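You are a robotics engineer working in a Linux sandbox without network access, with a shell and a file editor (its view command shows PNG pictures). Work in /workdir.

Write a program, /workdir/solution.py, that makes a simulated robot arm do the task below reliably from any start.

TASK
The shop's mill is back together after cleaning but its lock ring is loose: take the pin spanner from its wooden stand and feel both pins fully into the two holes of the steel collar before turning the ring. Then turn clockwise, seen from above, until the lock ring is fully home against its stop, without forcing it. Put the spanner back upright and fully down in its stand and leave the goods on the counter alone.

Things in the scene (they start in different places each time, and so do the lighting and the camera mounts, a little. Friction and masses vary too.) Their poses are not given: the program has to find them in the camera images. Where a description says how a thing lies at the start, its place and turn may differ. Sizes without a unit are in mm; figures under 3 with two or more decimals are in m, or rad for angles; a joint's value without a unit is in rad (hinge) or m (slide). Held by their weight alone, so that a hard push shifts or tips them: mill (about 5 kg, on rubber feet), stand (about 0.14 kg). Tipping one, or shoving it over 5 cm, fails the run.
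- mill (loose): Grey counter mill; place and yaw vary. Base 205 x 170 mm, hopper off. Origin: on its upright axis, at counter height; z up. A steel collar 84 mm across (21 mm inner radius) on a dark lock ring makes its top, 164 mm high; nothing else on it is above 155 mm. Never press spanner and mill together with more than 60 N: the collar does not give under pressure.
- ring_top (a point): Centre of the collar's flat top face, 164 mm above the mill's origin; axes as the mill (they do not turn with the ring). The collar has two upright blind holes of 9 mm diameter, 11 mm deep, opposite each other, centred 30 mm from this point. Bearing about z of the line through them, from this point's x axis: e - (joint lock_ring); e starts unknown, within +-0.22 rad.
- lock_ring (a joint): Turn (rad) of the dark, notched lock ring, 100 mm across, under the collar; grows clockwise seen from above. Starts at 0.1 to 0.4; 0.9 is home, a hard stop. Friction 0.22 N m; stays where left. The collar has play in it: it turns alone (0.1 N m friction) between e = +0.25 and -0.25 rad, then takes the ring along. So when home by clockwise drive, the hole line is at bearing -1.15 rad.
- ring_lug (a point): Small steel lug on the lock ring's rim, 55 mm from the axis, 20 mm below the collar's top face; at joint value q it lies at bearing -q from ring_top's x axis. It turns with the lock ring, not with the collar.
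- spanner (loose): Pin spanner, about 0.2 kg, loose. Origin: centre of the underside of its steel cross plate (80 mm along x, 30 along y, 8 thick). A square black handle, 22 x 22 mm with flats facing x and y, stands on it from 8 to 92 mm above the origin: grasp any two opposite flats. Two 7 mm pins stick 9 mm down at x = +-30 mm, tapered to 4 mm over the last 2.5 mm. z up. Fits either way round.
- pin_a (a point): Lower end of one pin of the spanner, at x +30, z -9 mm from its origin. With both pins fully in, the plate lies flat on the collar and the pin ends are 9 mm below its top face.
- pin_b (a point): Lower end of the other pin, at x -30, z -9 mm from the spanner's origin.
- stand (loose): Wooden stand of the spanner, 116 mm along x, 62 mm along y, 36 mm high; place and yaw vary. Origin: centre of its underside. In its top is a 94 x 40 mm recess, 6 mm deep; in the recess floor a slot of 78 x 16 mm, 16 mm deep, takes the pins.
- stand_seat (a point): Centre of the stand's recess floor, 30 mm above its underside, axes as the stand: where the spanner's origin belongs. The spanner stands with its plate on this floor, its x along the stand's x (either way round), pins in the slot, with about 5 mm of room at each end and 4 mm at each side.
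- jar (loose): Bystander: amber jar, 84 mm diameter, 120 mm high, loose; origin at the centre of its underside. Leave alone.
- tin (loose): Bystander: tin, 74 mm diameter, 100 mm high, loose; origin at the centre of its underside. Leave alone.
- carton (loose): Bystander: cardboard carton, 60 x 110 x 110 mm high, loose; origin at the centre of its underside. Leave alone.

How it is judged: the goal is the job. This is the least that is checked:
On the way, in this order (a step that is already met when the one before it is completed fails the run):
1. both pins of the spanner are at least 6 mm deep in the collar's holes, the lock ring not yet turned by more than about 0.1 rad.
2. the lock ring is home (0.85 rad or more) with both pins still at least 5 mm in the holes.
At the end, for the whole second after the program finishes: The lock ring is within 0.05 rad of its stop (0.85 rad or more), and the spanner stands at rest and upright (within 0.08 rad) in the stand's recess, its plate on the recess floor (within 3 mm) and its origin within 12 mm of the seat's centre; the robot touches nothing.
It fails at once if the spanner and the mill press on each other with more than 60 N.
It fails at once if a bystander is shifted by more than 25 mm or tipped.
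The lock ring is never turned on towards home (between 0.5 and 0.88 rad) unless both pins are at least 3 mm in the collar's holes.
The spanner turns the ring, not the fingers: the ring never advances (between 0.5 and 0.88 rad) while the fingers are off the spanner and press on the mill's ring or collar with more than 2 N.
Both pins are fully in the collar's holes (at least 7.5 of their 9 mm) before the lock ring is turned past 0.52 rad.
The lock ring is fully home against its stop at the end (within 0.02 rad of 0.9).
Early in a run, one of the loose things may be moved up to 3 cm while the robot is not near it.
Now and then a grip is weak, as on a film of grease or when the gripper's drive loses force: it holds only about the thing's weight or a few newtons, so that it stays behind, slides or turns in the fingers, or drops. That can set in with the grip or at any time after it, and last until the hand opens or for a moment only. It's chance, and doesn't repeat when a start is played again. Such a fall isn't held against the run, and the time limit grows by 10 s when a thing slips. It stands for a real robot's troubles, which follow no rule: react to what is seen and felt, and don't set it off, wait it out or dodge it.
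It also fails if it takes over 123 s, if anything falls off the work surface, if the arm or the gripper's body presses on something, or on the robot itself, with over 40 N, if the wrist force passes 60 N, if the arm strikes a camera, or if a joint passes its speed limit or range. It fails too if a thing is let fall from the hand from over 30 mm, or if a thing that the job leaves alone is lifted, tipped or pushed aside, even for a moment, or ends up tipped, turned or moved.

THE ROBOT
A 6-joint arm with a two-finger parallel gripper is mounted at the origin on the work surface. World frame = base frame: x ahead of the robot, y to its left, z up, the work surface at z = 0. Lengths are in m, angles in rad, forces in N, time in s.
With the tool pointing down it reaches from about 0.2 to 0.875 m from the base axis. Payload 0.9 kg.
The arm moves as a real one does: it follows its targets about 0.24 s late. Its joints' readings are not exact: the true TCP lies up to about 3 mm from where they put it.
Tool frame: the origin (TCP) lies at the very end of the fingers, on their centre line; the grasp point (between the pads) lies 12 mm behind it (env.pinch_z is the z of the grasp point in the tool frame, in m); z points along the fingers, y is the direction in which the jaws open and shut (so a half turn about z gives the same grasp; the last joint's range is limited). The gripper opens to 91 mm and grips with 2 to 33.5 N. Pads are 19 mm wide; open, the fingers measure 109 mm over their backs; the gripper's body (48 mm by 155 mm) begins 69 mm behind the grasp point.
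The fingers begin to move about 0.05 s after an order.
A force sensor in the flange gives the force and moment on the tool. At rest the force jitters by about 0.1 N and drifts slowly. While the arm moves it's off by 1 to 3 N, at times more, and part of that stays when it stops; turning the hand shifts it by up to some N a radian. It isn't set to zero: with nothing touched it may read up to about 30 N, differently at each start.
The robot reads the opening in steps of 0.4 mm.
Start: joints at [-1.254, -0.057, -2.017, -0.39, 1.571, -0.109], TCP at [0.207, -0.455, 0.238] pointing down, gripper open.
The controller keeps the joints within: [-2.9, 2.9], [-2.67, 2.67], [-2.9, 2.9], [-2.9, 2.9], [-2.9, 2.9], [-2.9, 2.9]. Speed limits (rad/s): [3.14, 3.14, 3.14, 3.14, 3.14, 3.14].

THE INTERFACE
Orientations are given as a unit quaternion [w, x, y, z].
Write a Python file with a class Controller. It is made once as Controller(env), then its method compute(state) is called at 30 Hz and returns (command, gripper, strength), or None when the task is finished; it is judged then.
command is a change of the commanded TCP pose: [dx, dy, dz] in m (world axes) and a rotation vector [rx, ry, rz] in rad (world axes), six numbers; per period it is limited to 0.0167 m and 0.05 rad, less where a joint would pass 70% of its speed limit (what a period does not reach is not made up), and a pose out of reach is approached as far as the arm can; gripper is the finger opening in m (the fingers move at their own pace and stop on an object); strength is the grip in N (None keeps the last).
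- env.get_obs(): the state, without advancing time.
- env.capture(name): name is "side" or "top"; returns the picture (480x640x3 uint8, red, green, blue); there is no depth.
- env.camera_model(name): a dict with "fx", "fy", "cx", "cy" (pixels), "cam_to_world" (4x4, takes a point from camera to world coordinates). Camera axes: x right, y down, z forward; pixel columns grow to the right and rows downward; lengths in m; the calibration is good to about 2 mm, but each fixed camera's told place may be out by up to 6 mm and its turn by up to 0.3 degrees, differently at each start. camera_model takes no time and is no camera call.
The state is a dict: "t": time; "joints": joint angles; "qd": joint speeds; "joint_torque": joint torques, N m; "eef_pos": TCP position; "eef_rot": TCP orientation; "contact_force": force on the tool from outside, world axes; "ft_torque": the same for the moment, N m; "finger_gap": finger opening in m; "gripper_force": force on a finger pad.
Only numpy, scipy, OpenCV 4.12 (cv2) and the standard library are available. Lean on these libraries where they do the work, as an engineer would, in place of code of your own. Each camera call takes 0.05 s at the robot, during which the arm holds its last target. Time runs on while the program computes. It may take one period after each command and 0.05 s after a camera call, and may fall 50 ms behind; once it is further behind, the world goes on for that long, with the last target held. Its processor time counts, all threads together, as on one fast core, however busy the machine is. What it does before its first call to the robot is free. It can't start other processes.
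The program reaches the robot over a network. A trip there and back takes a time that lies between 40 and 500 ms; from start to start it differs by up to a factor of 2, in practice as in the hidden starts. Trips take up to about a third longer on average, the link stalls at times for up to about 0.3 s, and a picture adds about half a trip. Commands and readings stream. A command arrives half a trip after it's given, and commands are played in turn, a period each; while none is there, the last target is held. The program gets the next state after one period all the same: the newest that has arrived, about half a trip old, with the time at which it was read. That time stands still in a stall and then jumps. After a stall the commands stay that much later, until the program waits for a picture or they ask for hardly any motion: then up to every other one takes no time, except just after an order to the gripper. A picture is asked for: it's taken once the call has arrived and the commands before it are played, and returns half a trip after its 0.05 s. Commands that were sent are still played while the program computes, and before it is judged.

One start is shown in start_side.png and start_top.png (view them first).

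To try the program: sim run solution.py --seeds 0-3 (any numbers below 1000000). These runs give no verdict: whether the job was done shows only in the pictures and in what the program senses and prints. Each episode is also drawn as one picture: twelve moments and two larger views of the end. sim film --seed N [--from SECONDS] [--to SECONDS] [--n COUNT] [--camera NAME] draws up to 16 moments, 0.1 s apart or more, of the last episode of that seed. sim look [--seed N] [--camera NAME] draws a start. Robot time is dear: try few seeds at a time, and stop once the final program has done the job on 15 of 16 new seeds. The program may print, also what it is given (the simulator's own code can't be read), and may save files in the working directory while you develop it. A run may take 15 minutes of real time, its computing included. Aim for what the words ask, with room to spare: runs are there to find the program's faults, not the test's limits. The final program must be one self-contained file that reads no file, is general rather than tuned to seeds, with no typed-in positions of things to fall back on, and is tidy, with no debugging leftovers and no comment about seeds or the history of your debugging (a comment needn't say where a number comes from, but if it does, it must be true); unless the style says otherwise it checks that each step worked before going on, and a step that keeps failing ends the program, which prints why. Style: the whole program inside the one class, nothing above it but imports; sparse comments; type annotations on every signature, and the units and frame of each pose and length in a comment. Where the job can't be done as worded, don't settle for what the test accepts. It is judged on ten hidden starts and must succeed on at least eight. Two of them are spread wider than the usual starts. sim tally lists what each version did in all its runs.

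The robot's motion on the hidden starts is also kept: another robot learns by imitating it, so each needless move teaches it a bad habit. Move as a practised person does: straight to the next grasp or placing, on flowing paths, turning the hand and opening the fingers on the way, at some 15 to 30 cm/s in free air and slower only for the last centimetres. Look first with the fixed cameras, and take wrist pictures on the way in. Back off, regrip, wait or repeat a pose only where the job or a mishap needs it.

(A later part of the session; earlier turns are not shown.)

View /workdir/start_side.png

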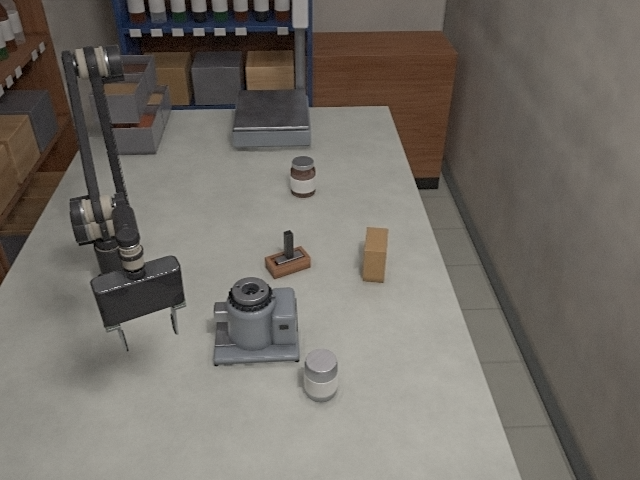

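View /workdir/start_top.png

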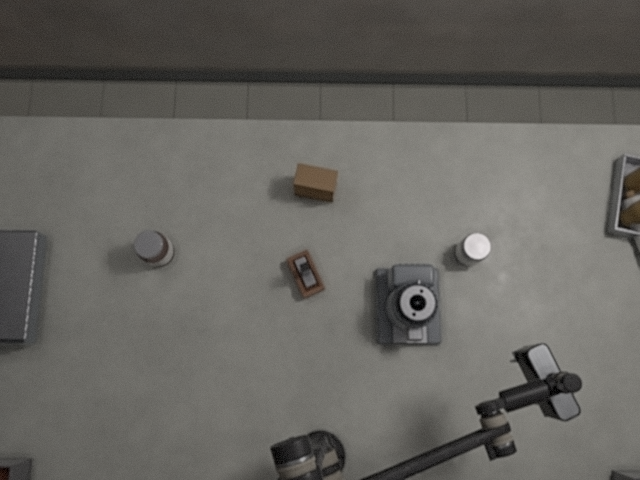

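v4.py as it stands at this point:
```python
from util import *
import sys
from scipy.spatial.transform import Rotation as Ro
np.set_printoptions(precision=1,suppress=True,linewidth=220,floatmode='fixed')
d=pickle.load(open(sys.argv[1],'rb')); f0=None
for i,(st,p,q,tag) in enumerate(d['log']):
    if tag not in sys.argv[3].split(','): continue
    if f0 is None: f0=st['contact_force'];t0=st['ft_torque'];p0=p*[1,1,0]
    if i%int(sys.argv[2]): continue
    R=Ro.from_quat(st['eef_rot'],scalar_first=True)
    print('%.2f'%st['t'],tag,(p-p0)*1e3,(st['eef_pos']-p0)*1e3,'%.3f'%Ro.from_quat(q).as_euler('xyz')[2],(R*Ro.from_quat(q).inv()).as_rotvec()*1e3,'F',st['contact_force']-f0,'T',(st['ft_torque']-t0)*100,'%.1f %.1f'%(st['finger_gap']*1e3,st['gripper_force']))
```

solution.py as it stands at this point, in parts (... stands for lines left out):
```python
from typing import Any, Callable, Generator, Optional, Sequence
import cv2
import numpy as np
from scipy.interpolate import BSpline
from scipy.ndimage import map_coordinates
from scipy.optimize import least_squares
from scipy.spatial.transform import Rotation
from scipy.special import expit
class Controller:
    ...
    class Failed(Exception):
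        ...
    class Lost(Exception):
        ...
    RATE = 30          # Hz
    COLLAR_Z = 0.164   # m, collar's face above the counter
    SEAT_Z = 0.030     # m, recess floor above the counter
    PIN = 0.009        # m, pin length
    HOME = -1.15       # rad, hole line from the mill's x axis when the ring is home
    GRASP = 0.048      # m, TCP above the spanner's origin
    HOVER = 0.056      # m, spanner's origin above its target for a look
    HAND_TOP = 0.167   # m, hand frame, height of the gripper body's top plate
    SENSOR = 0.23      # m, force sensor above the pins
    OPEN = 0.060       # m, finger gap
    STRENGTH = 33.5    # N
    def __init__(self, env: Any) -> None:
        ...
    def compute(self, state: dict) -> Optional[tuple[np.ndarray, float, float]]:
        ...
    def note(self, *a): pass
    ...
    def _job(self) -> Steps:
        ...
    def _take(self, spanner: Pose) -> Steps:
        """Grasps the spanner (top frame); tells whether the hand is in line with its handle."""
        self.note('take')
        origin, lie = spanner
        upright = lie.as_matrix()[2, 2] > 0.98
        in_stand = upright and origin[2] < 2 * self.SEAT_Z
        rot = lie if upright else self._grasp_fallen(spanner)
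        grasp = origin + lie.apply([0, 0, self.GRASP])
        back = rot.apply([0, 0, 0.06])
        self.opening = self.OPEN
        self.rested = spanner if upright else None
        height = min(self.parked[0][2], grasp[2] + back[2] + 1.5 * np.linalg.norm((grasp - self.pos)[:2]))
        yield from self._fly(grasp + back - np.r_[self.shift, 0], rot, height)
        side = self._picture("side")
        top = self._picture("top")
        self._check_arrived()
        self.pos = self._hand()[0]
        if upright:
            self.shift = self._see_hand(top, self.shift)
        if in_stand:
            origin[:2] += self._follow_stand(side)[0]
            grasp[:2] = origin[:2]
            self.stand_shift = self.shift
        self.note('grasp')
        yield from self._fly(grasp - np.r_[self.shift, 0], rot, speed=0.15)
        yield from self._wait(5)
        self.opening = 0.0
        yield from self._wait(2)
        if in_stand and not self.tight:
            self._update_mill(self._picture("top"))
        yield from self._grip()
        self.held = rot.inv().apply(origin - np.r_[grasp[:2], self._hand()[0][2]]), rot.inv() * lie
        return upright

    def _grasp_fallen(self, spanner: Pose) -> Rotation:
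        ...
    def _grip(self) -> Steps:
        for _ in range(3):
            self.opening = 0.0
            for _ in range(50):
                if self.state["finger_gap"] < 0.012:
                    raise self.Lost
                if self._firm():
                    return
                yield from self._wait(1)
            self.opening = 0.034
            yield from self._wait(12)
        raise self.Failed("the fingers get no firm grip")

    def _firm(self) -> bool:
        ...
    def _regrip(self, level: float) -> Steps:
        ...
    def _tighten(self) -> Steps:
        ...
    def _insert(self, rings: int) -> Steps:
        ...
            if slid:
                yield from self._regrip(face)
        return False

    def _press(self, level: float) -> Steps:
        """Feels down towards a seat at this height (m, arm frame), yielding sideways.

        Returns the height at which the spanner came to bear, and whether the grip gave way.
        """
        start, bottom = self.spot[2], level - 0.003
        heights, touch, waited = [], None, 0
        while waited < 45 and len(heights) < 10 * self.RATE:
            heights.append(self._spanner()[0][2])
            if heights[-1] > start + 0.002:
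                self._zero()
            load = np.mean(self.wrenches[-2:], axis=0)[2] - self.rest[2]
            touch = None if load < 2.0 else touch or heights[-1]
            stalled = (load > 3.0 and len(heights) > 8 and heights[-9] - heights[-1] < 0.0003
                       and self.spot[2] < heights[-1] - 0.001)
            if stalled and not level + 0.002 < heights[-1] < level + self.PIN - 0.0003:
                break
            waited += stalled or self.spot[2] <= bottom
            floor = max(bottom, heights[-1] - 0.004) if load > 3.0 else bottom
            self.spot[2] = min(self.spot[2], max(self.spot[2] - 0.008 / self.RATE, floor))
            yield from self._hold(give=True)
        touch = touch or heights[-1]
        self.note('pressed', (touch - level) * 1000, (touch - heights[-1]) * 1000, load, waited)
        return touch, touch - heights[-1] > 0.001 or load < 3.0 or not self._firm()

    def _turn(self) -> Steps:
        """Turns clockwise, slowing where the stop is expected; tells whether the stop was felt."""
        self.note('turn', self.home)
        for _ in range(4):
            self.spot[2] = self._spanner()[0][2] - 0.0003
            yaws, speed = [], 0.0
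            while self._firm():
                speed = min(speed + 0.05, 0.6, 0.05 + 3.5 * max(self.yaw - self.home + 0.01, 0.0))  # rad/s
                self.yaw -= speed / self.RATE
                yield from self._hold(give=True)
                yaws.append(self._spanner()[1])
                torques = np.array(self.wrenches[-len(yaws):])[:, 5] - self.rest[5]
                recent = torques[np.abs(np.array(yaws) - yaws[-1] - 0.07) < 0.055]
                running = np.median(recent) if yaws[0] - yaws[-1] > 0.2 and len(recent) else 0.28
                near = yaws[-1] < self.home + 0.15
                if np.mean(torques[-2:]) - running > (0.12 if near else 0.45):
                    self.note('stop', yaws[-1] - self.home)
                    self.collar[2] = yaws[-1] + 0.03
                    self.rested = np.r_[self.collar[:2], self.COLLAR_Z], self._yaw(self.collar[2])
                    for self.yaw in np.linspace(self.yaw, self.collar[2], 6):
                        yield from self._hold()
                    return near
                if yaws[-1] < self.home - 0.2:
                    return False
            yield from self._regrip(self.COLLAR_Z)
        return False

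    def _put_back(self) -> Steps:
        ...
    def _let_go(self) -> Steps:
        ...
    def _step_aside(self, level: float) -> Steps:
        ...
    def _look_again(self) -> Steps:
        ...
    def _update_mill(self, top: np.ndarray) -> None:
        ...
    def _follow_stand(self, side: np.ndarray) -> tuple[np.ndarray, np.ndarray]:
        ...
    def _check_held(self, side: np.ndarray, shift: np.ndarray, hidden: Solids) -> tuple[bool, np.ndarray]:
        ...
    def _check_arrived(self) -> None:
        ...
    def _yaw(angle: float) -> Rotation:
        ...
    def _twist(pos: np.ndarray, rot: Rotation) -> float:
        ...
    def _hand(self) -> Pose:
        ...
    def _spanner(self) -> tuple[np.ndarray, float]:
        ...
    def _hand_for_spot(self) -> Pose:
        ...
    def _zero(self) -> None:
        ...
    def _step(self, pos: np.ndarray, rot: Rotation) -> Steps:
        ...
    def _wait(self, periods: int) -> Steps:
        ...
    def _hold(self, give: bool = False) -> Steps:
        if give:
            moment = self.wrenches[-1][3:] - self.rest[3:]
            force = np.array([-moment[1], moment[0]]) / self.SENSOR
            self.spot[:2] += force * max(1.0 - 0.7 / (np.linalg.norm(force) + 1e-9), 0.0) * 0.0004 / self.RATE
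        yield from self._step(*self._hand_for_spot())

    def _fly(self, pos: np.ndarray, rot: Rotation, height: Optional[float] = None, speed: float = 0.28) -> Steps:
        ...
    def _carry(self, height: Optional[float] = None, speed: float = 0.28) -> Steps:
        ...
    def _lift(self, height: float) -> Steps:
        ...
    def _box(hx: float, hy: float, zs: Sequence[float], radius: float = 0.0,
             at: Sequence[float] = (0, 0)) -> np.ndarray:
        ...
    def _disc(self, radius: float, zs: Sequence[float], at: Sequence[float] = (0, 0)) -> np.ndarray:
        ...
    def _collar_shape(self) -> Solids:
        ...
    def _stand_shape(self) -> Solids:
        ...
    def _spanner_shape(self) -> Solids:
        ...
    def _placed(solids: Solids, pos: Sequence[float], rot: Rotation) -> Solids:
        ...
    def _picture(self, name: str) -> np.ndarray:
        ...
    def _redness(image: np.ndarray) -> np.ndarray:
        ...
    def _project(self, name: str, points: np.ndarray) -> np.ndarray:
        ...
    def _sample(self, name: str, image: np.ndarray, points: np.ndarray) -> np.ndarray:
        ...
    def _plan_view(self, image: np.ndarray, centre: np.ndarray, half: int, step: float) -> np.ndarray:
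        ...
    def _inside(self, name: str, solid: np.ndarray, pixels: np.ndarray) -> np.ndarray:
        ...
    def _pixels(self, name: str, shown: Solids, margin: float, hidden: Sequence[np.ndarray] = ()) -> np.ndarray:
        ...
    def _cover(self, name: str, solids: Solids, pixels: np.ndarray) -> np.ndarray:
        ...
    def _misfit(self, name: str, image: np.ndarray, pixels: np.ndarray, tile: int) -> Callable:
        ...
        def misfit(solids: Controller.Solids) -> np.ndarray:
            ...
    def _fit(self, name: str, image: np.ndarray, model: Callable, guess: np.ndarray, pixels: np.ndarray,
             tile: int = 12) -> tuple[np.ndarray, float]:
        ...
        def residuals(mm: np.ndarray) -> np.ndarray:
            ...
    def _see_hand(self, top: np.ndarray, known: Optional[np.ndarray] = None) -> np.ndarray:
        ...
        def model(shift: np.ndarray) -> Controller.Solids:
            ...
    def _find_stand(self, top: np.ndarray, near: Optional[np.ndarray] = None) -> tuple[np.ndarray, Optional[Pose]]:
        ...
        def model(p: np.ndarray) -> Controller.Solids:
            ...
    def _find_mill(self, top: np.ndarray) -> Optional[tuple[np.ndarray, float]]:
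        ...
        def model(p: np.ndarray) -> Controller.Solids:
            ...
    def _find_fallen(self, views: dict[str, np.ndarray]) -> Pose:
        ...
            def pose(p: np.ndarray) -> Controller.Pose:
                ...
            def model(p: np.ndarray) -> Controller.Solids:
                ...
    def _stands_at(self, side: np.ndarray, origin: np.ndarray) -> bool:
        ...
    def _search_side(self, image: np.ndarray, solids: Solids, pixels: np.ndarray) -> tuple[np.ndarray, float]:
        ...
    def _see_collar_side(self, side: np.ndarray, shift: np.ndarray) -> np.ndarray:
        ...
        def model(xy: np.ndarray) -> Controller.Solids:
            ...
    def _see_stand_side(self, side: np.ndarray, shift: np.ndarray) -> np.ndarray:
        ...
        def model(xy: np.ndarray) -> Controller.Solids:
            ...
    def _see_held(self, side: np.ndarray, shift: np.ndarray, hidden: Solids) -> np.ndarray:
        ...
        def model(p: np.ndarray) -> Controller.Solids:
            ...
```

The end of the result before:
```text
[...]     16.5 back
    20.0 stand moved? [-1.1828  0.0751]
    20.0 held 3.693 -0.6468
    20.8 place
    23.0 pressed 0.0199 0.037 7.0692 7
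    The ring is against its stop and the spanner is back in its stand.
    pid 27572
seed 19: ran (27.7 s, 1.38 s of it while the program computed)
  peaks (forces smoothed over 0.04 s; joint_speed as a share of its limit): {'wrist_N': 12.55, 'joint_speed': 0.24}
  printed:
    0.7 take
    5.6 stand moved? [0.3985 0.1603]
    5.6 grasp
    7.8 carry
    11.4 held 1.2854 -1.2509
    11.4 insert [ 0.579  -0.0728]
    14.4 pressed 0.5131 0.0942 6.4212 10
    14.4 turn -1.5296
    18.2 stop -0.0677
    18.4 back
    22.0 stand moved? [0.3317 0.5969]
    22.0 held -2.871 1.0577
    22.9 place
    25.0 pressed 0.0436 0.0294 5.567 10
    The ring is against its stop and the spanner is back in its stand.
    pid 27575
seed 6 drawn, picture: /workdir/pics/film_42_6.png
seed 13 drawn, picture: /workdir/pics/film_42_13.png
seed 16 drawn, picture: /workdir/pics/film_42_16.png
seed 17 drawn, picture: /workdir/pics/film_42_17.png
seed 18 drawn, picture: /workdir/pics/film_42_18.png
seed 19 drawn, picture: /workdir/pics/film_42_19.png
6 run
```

```bash
cd /workdir; python3 t2.py 26473 26474 26475 26477 27572 27575;  python3 v4.py data/r_26477.pkl 8 insert,regrip; python3 v4.py data/r_26475.pkl 8 grasp;  python3 v4.py data/r_27575.pkl 6 turn
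```

View /workdir/pics/z.png

```text
26473 pos [ 507.9  180.3] yaw -0.64 shift [-4.7 -2.5] off [ 1.2  0.7] C [-0.6  1.7] delta 1.2 start [-1.6  2.4]
     back [ 2.1 -0.7] [-0.1 -0.6  0.2] 0.008
26474 pos [ 464.1 -288.2] yaw -0.59 shift [ 2.6  2.5] off [ 0.4  1.5] C [-1.3 -1.2] delta -2.1 start [ 0.4 -2.4]
     back [ 0.6 -0.4] [ 0.2 -0.3  0.4] 0.013
26475 pos [ 410.5 -122.8] yaw -0.65 shift [-5.3 -5.4] off [ 0.9  0.2] C [ 0.1  0.6] delta 2.1 start [-1.6  1.8]
     back [ 2.7  1.9] [ 0.1 -0.6 -0.2] 0.004
26477 pos [ 557.7  183.8] yaw -0.66 shift [-9.1  5.3] off [  0.2 -31.9] C [ 0.0 -0.2] delta 0.3 start [-0.2 -0.0]
     back [ 1.6 -1.9] [-0.5 -0.9 -0.4] 0.015
27572 pos [ 491.4 -120.8] yaw -0.93 shift [-1.0  3.9] off [ 1.3  0.6] C [ 0.5 -0.1] delta 1.5 start [-0.3  1.0]
     back [ 3.7 -0.5] [-0.2 -0.2 -0.4] 0.007
27575 pos [580.0 -73.5] yaw -0.76 shift [ 1.4  7.9] off [ 1.3 -1.6] C [-0.1  0.2] delta 1.3 start [-1.1  1.2]
     back [-2.9  0.7] [ 0.2 -0.3  0.4] 0.015
10.12 insert [ -0.8   1.2 262.4] [ -0.3  -0.5 267.4] -0.664 [ 0.1  0.0 -0.2] F [-0.1  0.1 -0.1] T [-0.2  0.5  0.9] 22.2 33.0
10.38 insert [ -1.5   2.5 256.1] [ -0.3  -0.4 267.0] -0.664 [ 0.0 -0.4 -0.2] F [-0.1 -0.6  0.8] T [-0.5  0.3  0.8] 22.2 33.0
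10.65 insert [ -1.5   2.5 253.9] [ -1.3   0.4 258.6] -0.664 [-0.9  0.6 -1.5] F [ 0.0  0.2 -0.1] T [-1.2  1.1  1.5] 22.2 33.0
10.92 insert [ -1.5   2.5 251.8] [ -1.8   2.0 255.2] -0.664 [ 0.3  0.0 -0.2] F [0.2 0.0 0.4] T [-0.1  2.0  1.7] 22.2 33.0
11.18 insert [ -1.5   2.5 249.7] [ -2.0   2.4 253.0] -0.664 [ 0.3 -0.0  0.5] F [0.3 0.5 0.1] T [-0.8  1.4  1.0] 22.2 33.0
11.44 insert [ -1.5   2.5 247.5] [ -2.0   2.4 250.8] -0.664 [0.3 0.0 0.5] F [-0.2  0.1  0.1] T [-0.2  1.7  1.0] 22.2 33.0
11.71 insert [ -1.5   2.5 245.4] [ -2.0   2.4 248.7] -0.664 [0.1 0.0 0.5] F [-0.1 -0.2  0.2] T [-1.1  1.8  1.3] 22.2 33.0
11.98 insert [ -1.5   2.5 243.3] [ -1.9   2.2 246.5] -0.664 [0.1 0.0 0.3] F [ 0.5 -0.0  0.7] T [-1.7  3.5  1.2] 22.2 33.0
12.23 insert [ -1.5   2.5 241.1] [ -1.9   2.0 244.5] -0.664 [ 0.0 -0.0 -0.1] F [0.2 0.3 0.3] T [-2.4  2.6  0.5] 22.2 33.0
12.48 insert [ -1.5   2.5 240.9] [ -1.8   2.0 242.5] -0.664 [ 0.0  0.0 -0.2] F [-0.2  0.6  0.4] T [-2.9  1.2 -0.6] 22.2 33.0
12.78 insert [ -1.5   2.5 240.9] [ -1.9   2.0 240.6] -0.664 [-0.0  0.1 -0.2] F [0.3 0.4 0.3] T [-1.5  0.9  0.3] 22.2 33.0
13.01 insert [ -1.5   2.5 240.9] [ -1.8   2.0 240.4] -0.664 [ 0.0 -0.0 -0.2] F [0.1 0.3 0.1] T [-1.2  0.7  0.5] 22.2 33.0
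13.31 insert [ -1.5   2.5 240.9] [ -1.8   2.0 240.3] -0.664 [ 0.0 -0.0 -0.2] F [-0.1  0.3  0.1] T [-0.7  1.6  0.5] 22.2 33.0
13.57 insert [ -1.5   2.5 240.9] [ -1.8   2.0 240.3] -0.664 [ 0.0 -0.0 -0.2] F [0.0 0.4 0.2] T [-1.0  1.2  0.1] 22.2 33.0
13.84 regrip [ -1.5   2.5 240.9] [ -1.8   2.0 240.3] -0.664 [ 0.0 -0.0 -0.2] F [-0.0  0.2  0.1] T [-0.8  1.1  0.4] 22.2 33.0
14.08 regrip [ -1.5   2.5 240.4] [ -1.8   2.0 240.3] -0.664 [ 0.0 -0.0 -0.2] F [0.2 0.1 0.3] T [-0.6  1.1 -0.4] 22.2 33.0
14.38 regrip [ -1.7   2.3 228.4] [ -1.6   1.9 240.6] -0.664 [-2.2 -1.9  0.9] F [0.2 0.5 1.9] T [-2.1  1.5 -0.2] 34.0 0.0
14.62 regrip [ -1.8   2.0 214.1] [ -1.5   2.4 238.1] -0.664 [ 0.5 -2.4  0.9] F [0.8 0.4 1.9] T [-1.1  2.0  0.4] 34.0 0.0
14.79 regrip [ -1.8   2.0 212.0] [ -1.8   2.0 230.1] -0.664 [ 0.1 -0.8  0.4] F [-0.4  0.4  1.2] T [-1.4  1.1  0.0] 34.0 0.0
15.18 regrip [ -1.8   2.0 212.0] [ -2.2   1.5 213.5] -0.664 [-0.1  0.3 -0.4] F [0.2 0.4 2.5] T [-2.6  3.4  0.6] 34.0 0.0
15.46 regrip [ -1.8   2.0 212.0] [ -2.1   1.5 211.7] -0.664 [-0.0 -0.2 -0.4] F [0.3 0.4 2.2] T [-1.6  2.2  0.8] 34.0 0.0
15.72 regrip [ -1.8   2.0 212.0] [ -2.1   1.6 211.5] -0.664 [ 0.6 -0.2 -0.9] F [-0.4  0.8  2.2] T [ 1.8  4.7 -1.5] 21.8 33.4
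5.98 grasp [ -0.3   0.4 133.3] [  0.1  -0.4 140.9] 0.421 [ 0.1 -0.1 -0.1] F [-0.3  0.0 -0.1] T [ 1.0 -0.2 -0.2] 60.0 0.0
6.24 grasp [-1.5  2.3 95.0] [  0.2  -0.4 140.5] 0.421 [ 0.2 -0.5 -0.3] F [0.3 0.0 0.2] T [ 1.3 -0.5  0.1] 60.0 0.0
6.52 grasp [-2.1  3.1 78.0] [ -0.0  -0.3 121.0] 0.421 [-0.6 -0.5 -1.6] F [ 0.5 -1.0  0.1] T [-0.7 -1.6  0.7] 60.0 0.0
7.59 grasp [-2.1  3.1 78.0] [-1.9  3.1 78.0] 0.421 [ 0.7 -0.7 -0.4] F [-0.9 -0.6  1.6] T [-5.6 12.4  0.1] 21.8 17.6
7.88 grasp [-2.1  3.1 78.0] [-1.9  3.1 78.0] 0.421 [ 0.3 -0.9 -0.4] F [-0.3 -0.6  1.6] T [-1.6  2.2 -0.4] 21.8 17.6
8.12 grasp [-2.1  3.1 78.0] [-1.9  3.1 77.9] 0.421 [ 0.4 -0.7 -0.0] F [ 0.2 -0.4  1.5] T [ 0.0 -2.5 -1.3] 21.8 17.6
8.42 grasp [-2.1  3.1 78.0] [-1.9  3.1 77.8] 0.421 [ 0.6 -0.6  0.1] F [ 0.2 -0.3  1.4] T [ 1.4 -7.2 -2.5] 21.8 17.6
8.68 grasp [-2.1  3.1 78.0] [-2.0  3.1 77.7] 0.421 [ 1.2 -0.2 -0.1] F [0.1 0.1 1.6] T [ 2.7 -9.5 -1.1] 21.8 17.6
8.82 grasp [-2.1  3.1 78.0] [-2.0  3.1 77.7] 0.421 [ 1.3 -0.2 -0.1] F [ 0.4 -0.3  1.6] T [ 2.4 -9.4 -0.7] 21.8 17.6
9.18 grasp [-2.1  3.1 78.0] [-2.0  3.1 77.7] 0.421 [ 1.3 -0.1 -0.1] F [0.5 0.1 1.4] T [  2.6 -10.6  -0.4] 21.8 17.6
9.47 grasp [-2.1  3.1 78.0] [-2.0  3.1 77.7] 0.421 [ 1.3 -0.1 -0.1] F [0.2 0.2 1.7] T [  1.9 -10.1  -0.9] 21.8 17.6
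9.75 grasp [-2.1  3.1 78.0] [-3.2  2.7 76.3] 0.421 [ 0.4  3.5 -0.2] F [-0.1 -0.2 -0.1] T [-0.4  0.3 -0.3] 33.6 0.0
10.01 grasp [-2.1  3.1 78.0] [-3.2  2.7 76.3] 0.421 [ 0.3  3.5 -0.2] F [-0.0 -0.2  0.1] T [-0.1  0.4 -0.3] 27.1 0.0
14.67 turn [ -0.4   0.1 212.5] [  1.0  -0.2 212.7] -0.799 [-0.6 -4.9 35.1] F [-3.1  0.3  3.3] T [11.5 65.8 -3.6] 21.8 33.5
14.79 turn [ -0.9   0.3 212.5] [  1.0  -0.2 212.7] -0.894 [ -0.9  -5.3 130.1] F [-3.8  0.5  4.2] T [14.2 80.8 -3.0] 21.8 33.5
15.08 turn [ -1.3   0.5 212.5] [  0.8  -0.1 212.8] -1.014 [ -0.5  -4.3 233.1] F [ 2.6 -0.6  0.6] T [  1.5 -38.7  11.7] 21.8 33.4
15.28 turn [ -1.5   0.6 212.5] [  0.6  -0.1 212.8] -1.134 [ -0.5  -3.6 307.8] F [ 2.4 -0.6 -0.6] T [ -3.8 -51.5  16.1] 21.8 33.4
15.30 turn [ -1.6   0.7 212.5] [  0.6  -0.1 212.8] -1.254 [ -0.6  -3.5 418.1] F [ 2.4 -0.6 -1.1] T [ -3.6 -54.0  16.5] 21.8 33.4
15.68 turn [ -1.7   0.8 212.5] [  0.3   0.2 212.8] -1.374 [  0.4  -3.8 344.0] F [ 4.4  0.2 -1.8] T [  2.8 -86.8  28.1] 21.8 33.4
15.87 turn [ -1.7   0.9 212.5] [  0.2   0.3 212.8] -1.468 [  0.5  -3.9 375.4] F [ 5.4  0.0 -3.1] T [   5.5 -123.8   27.6] 21.8 33.4
16.08 turn [ -1.6   1.0 212.5] [  0.2   0.4 212.8] -1.513 [  1.0  -4.2 316.3] F [ 7.5  0.8 -3.9] T [   3.5 -150.0   27.2] 21.8 33.4
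16.26 turn [ -1.5   1.2 212.5] [  0.2   0.5 212.8] -1.534 [  1.4  -4.3 236.9] F [ 7.6  0.5 -4.4] T [   2.2 -173.0   26.7] 21.8 33.4
16.48 turn [ -1.3   1.3 212.5] [  0.2   0.5 212.9] -1.545 [  1.7  -4.4 128.0] F [ 8.5 -0.9 -5.0] T [  -0.4 -192.5   24.3] 21.8 33.4
16.68 turn [ -1.0   1.4 212.5] [  0.3   0.5 212.9] -1.555 [ 1.7 -4.5 72.9] F [ 9.6 -0.9 -5.2] T [  -6.9 -206.2   22.6] 21.8 33.5
16.88 turn [ -0.6   1.5 212.5] [  0.1   0.6 212.9] -1.565 [ 1.3 -4.5 45.2] F [10.5 -1.5 -6.3] T [ -14.1 -248.0   21.8] 21.8 33.5
17.06 turn [ -0.2   1.6 212.5] [  0.2   0.7 212.9] -1.575 [ 1.0 -4.5 39.3] F [11.2 -2.0 -6.4] T [ -17.4 -252.3   22.1] 21.8 33.5
17.27 turn [  0.3   1.7 212.5] [  0.2   0.7 212.9] -1.585 [ 0.8 -4.5 36.9] F [11.2 -1.7 -6.0] T [ -21.4 -253.3   21.6] 21.8 33.5
17.43 turn [  0.8   1.8 212.5] [  0.2   0.8 212.9] -1.595 [ 0.6 -4.4 38.2] F [11.0 -1.8 -6.1] T [ -23.7 -255.1   22.1] 21.8 33.5
17.68 turn [  1.2   1.8 212.5] [  0.2   0.8 212.9] -1.605 [ 0.3 -4.3 35.4] F [11.4 -2.1 -6.9] T [ -28.0 -258.0   21.6] 21.8 33.5
17.88 turn [  1.7   1.9 212.5] [  0.3   0.8 212.9] -1.615 [-0.0 -3.7 35.3] F [ 9.9 -1.7 -6.2] T [ -24.8 -229.0   21.5] 21.8 33.5
18.02 turn [  2.0   1.9 212.5] [  0.4   0.8 212.9] -1.625 [-0.4 -2.5 37.7] F [ 9.0 -2.3 -4.7] T [ -24.3 -205.2   21.2] 21.8 33.5
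```

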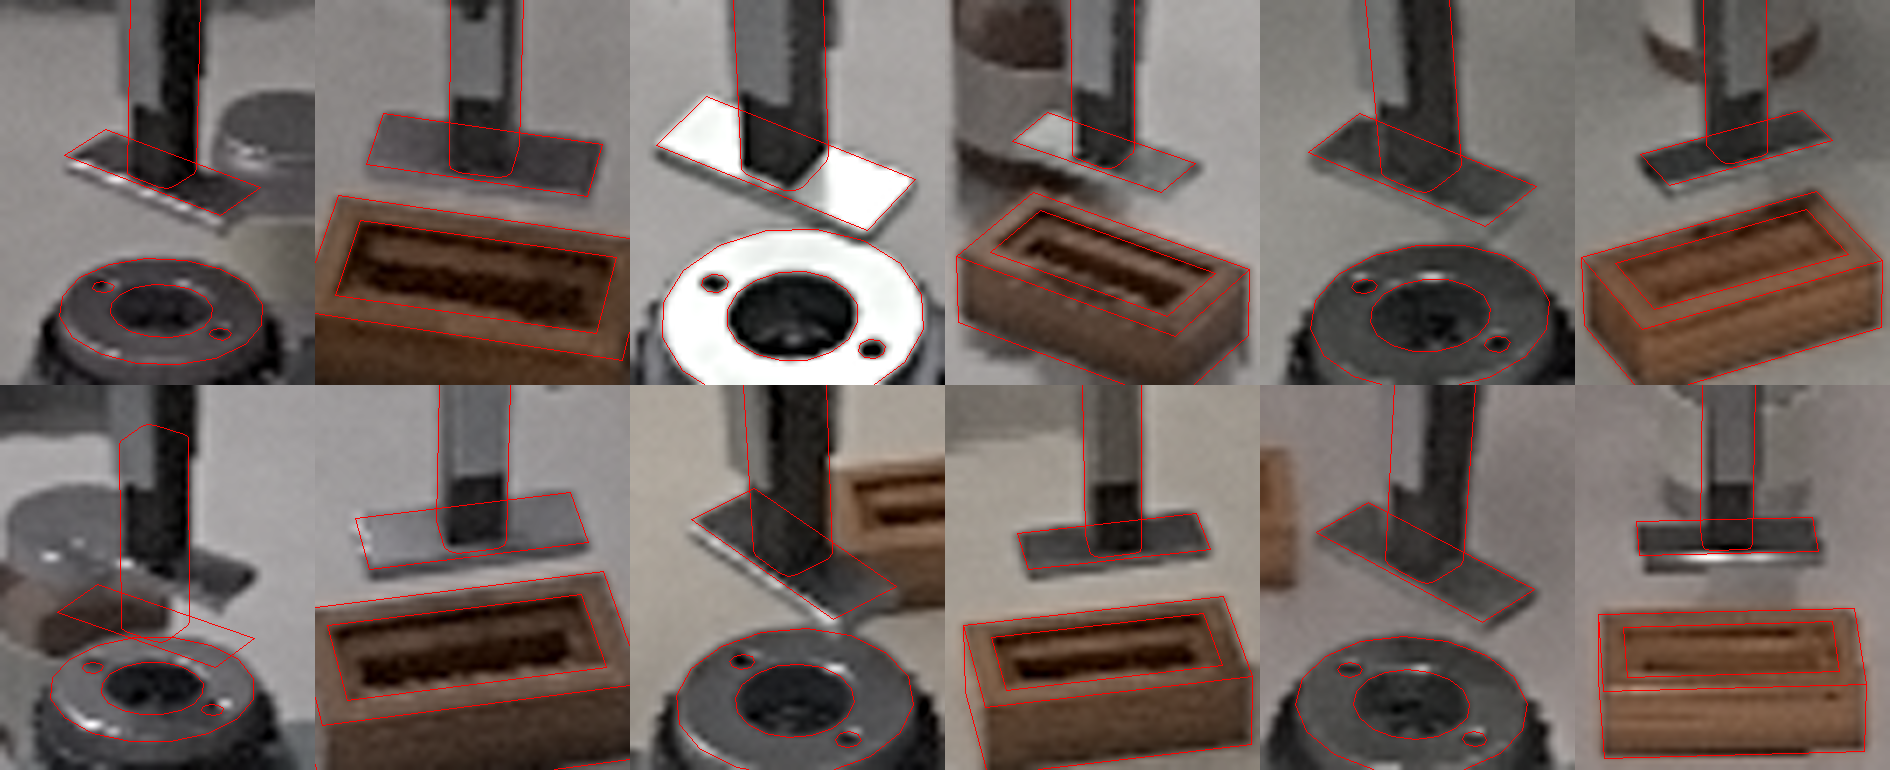

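```bash
cd /workdir; python3 - <<'E'
s=open('solution.py').read()
def rep(a,b,n=1):
    global s
    assert s.count(a)>=1,a
    s=s.replace(a,b)
rep('''            self.spot[:2] += force * max(1.0 - 0.7 / (np.linalg.norm(force) + 1e-9), 0.0) * 0.0004 / self.RATE
''','''            if np.linalg.norm(force) > 0.8:
                self.spot[:2] += (2.0 * (self._spanner()[0] - self.spot)[:2] + 0.0004 * force) / self.RATE
''')
rep('''        start, bottom = self.spot[2], level - 0.003
''','''        slide = self.rot.apply(self.held[0])[2] + self.GRASP
        slide = -slide if slide < -0.003 else 0.0
        start, bottom = self.spot[2], level - 0.003 - slide
''')
rep('''        touch = touch or heights[-1]
        self.note('pressed', (touch - level) * 1000, (touch - heights[-1]) * 1000, load, waited)
        return touch, touch - heights[-1] > 0.001 or load < 3.0 or not self._firm()
''','''        self.note('pressed', ((touch or 1) - level) * 1000, ((touch or 1) - heights[-1]) * 1000, load, waited)
        if touch is None:
            return np.inf, False
        gave = touch - heights[-1] > 0.001 or load < 3.0 or not self._firm()
        if touch < level - 0.004:  # it had not slid down the fingers after all
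            self.held[0][:] += self.rot.inv().apply([0, 0, slide])
            self.spot[2] += slide
            touch += slide
        return touch, gave
''')
rep("touch = None if load < 2.0 else","touch = None if load < 1.8 else")
rep("Returns the height at which the spanner came to bear, and","Returns the height at which the spanner came to bear (inf if it did not), and")
rep("max(self.yaw - self.home + 0.01, 0.0)","max(self.yaw - self.home + 0.015, 0.0)")
rep('''            self.opening = 0.0
            for _ in range(50):
''','''            self.opening, squeezed = 0.0, 0
            for _ in range(2 * self.RATE):
''')
rep('''                    return
                yield from self._wait(1)
''','''                    return
                squeezed += self.state["gripper_force"] > 1.0
                if squeezed > 14:
                    break
                yield from self._wait(1)
''')
open('solution.py','w').write(s)
E
cat > dev_slide.py <<'E'
exec(open('/workdir/dev.py').read())
Base=Controller
class Controller(Base):
    # grasps higher than the program believes, which looks like a slide down the fingers
    def _take(s,sp):
        d=np.random.default_rng(os.getpid()).uniform(0.008,0.034); print('slide',d)
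        s.GRASP=0.048+d; r=yield from super()._take(sp); s.GRASP=0.048
        s.held[0][2]+=d; s.notes.append((0,'true',d))
        return r
E
sim run dev_slide.py --seeds 17,6,20,21,22
```

```text
seed 17: ran (47.64 s, 2.91 s of it while the program computed)
  peaks (forces smoothed over 0.04 s; joint_speed as a share of its limit): {'wrist_N': 14.86, 'joint_speed': 0.35}
  printed:
    slide 0.021120998407468686
    0.6 take
    5.1 stand moved? [-0.028  -0.0023]
    5.1 grasp
    7.4 carry
    10.8 held -0.3093 -46.8277
    10.8 insert [0.5579 0.184 ]
    16.8 pressed -25.389 0.0322 3.491 0
    16.8 aside
    20.9 carry
    25.4 held 0.2988 -46.7103
    25.4 insert [0.5583 0.1839]
    31.4 pressed -25.5001 0.0284 3.082 0
    31.4 aside
    35.6 carry
    40.1 held 0.5486 -46.8808
    40.1 insert [0.558 0.184]
    46.0 pressed -25.6646 0.0156 3.404 0
    Stopped: the pins do not take the ring home.
    pid 31889
seed 6: ran (30.4 s, 3.54 s of it while the program computed)
  peaks (forces smoothed over 0.04 s; joint_speed as a share of its limit): {'wrist_N': 17.54, 'joint_speed': 0.43}
  printed:
    slide 0.02111835982130917
    0.9 take
    6.8 stand moved? [0.1222 0.1527]
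    6.8 grasp
    9.0 carry
    12.8 held 0.0682 -20.994
    12.8 insert [0.5079 0.182 ]
    15.8 pressed 0.9138 0.1107 5.9059 0
    The grip has slipped; gripping afresh.
    15.8 regrip
    17.6 turn -1.2582
    20.7 stop -0.0536
    20.9 back
    24.5 stand moved? [-2.6398  1.1235]
    24.5 held 1.7166 -1.8575
    25.3 place
    27.6 pressed -0.4566 0.0475 6.804 15
    The ring is against its stop and the spanner is back in its stand.
    pid 31894
seed 20: ran (28.66 s, 1.43 s of it while the program computed)
  peaks (forces smoothed over 0.04 s; joint_speed as a share of its limit): {'wrist_N': 14.61, 'joint_speed': 0.26}
  printed:
    slide 0.010192290117912516
    0.7 take
    5.1 stand moved? [0.1387 0.1473]
    5.1 grasp
    7.5 carry
    10.9 held 1.4073 -10.7298
    10.9 insert [ 0.5282 -0.1903]
    13.9 pressed -0.0195 0.1253 7.1445 0
    The grip has slipped; gripping afresh.
    13.9 regrip
    15.4 turn -1.1428
    18.9 stop -0.0243
    19.1 back
    22.7 stand moved? [0.4739 0.918 ]
    22.7 held 0.9032 -1.175
    23.5 place
    26.0 pressed -0.5111 0.0907 8.2776 17
    The ring is against its stop and the spanner is back in its stand.
    pid 31892
seed 21: ran (27.96 s, 1.59 s of it while the program computed)
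  peaks (forces smoothed over 0.04 s; joint_speed as a share of its limit): {'wrist_N': 14.32, 'joint_speed': 0.5}
  printed:
    slide 0.018808015640654922
    0.8 take
    4.6 stand moved? [-0.1004 -0.0632]
    4.6 grasp
    7.0 carry
    10.4 held 1.3716 -19.9327
    10.4 insert [0.501  0.0969]
    13.5 pressed -0.7096 0.0683 5.46 0
    The grip has slipped; gripping afresh.
    13.5 regrip
    15.1 turn -1.5167
    18.5 stop -0.0516
    18.7 back
    21.8 stand moved? [0.2268 0.8478]
    21.8 held -0.1005 -2.556
    22.8 place
    25.2 pressed -0.3541 0.0622 6.0195 14
    The ring is against its stop and the spanner is back in its stand.
    pid 31895
seed 22: ran (27.37 s, 0.92 s of it while the program computed)
  peaks (forces smoothed over 0.04 s; joint_speed as a share of its limit): {'wrist_N': 13.61, 'joint_speed': 0.28}
  printed:
    slide 0.013848435302371733
    0.7 take
    4.6 stand moved? [-0.14   0.002]
    4.6 grasp
    6.5 carry
    9.5 held 1.2034 -15.153
    9.5 insert [ 0.5936 -0.1081]
    12.5 pressed -0.7413 0.1546 7.8887 0
    The grip has slipped; gripping afresh.
    12.5 regrip
    14.1 turn -0.9929
    17.9 stop -0.0597
    18.1 back
    21.5 stand moved? [0.0442 0.6362]
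    21.5 held -0.5904 -0.9111
    22.5 place
    24.7 pressed -0.562 0.0549 7.1456 12
    The ring is against its stop and the spanner is back in its stand.
    pid 788
seed 6 drawn, picture: /workdir/pics/film_47_6.png
seed 17 drawn, picture: /workdir/pics/film_47_17.png
seed 20 drawn, picture: /workdir/pics/film_47_20.png
seed 21 drawn, picture: /workdir/pics/film_47_21.png
seed 22 drawn, picture: /workdir/pics/film_47_22.png
5 run
```

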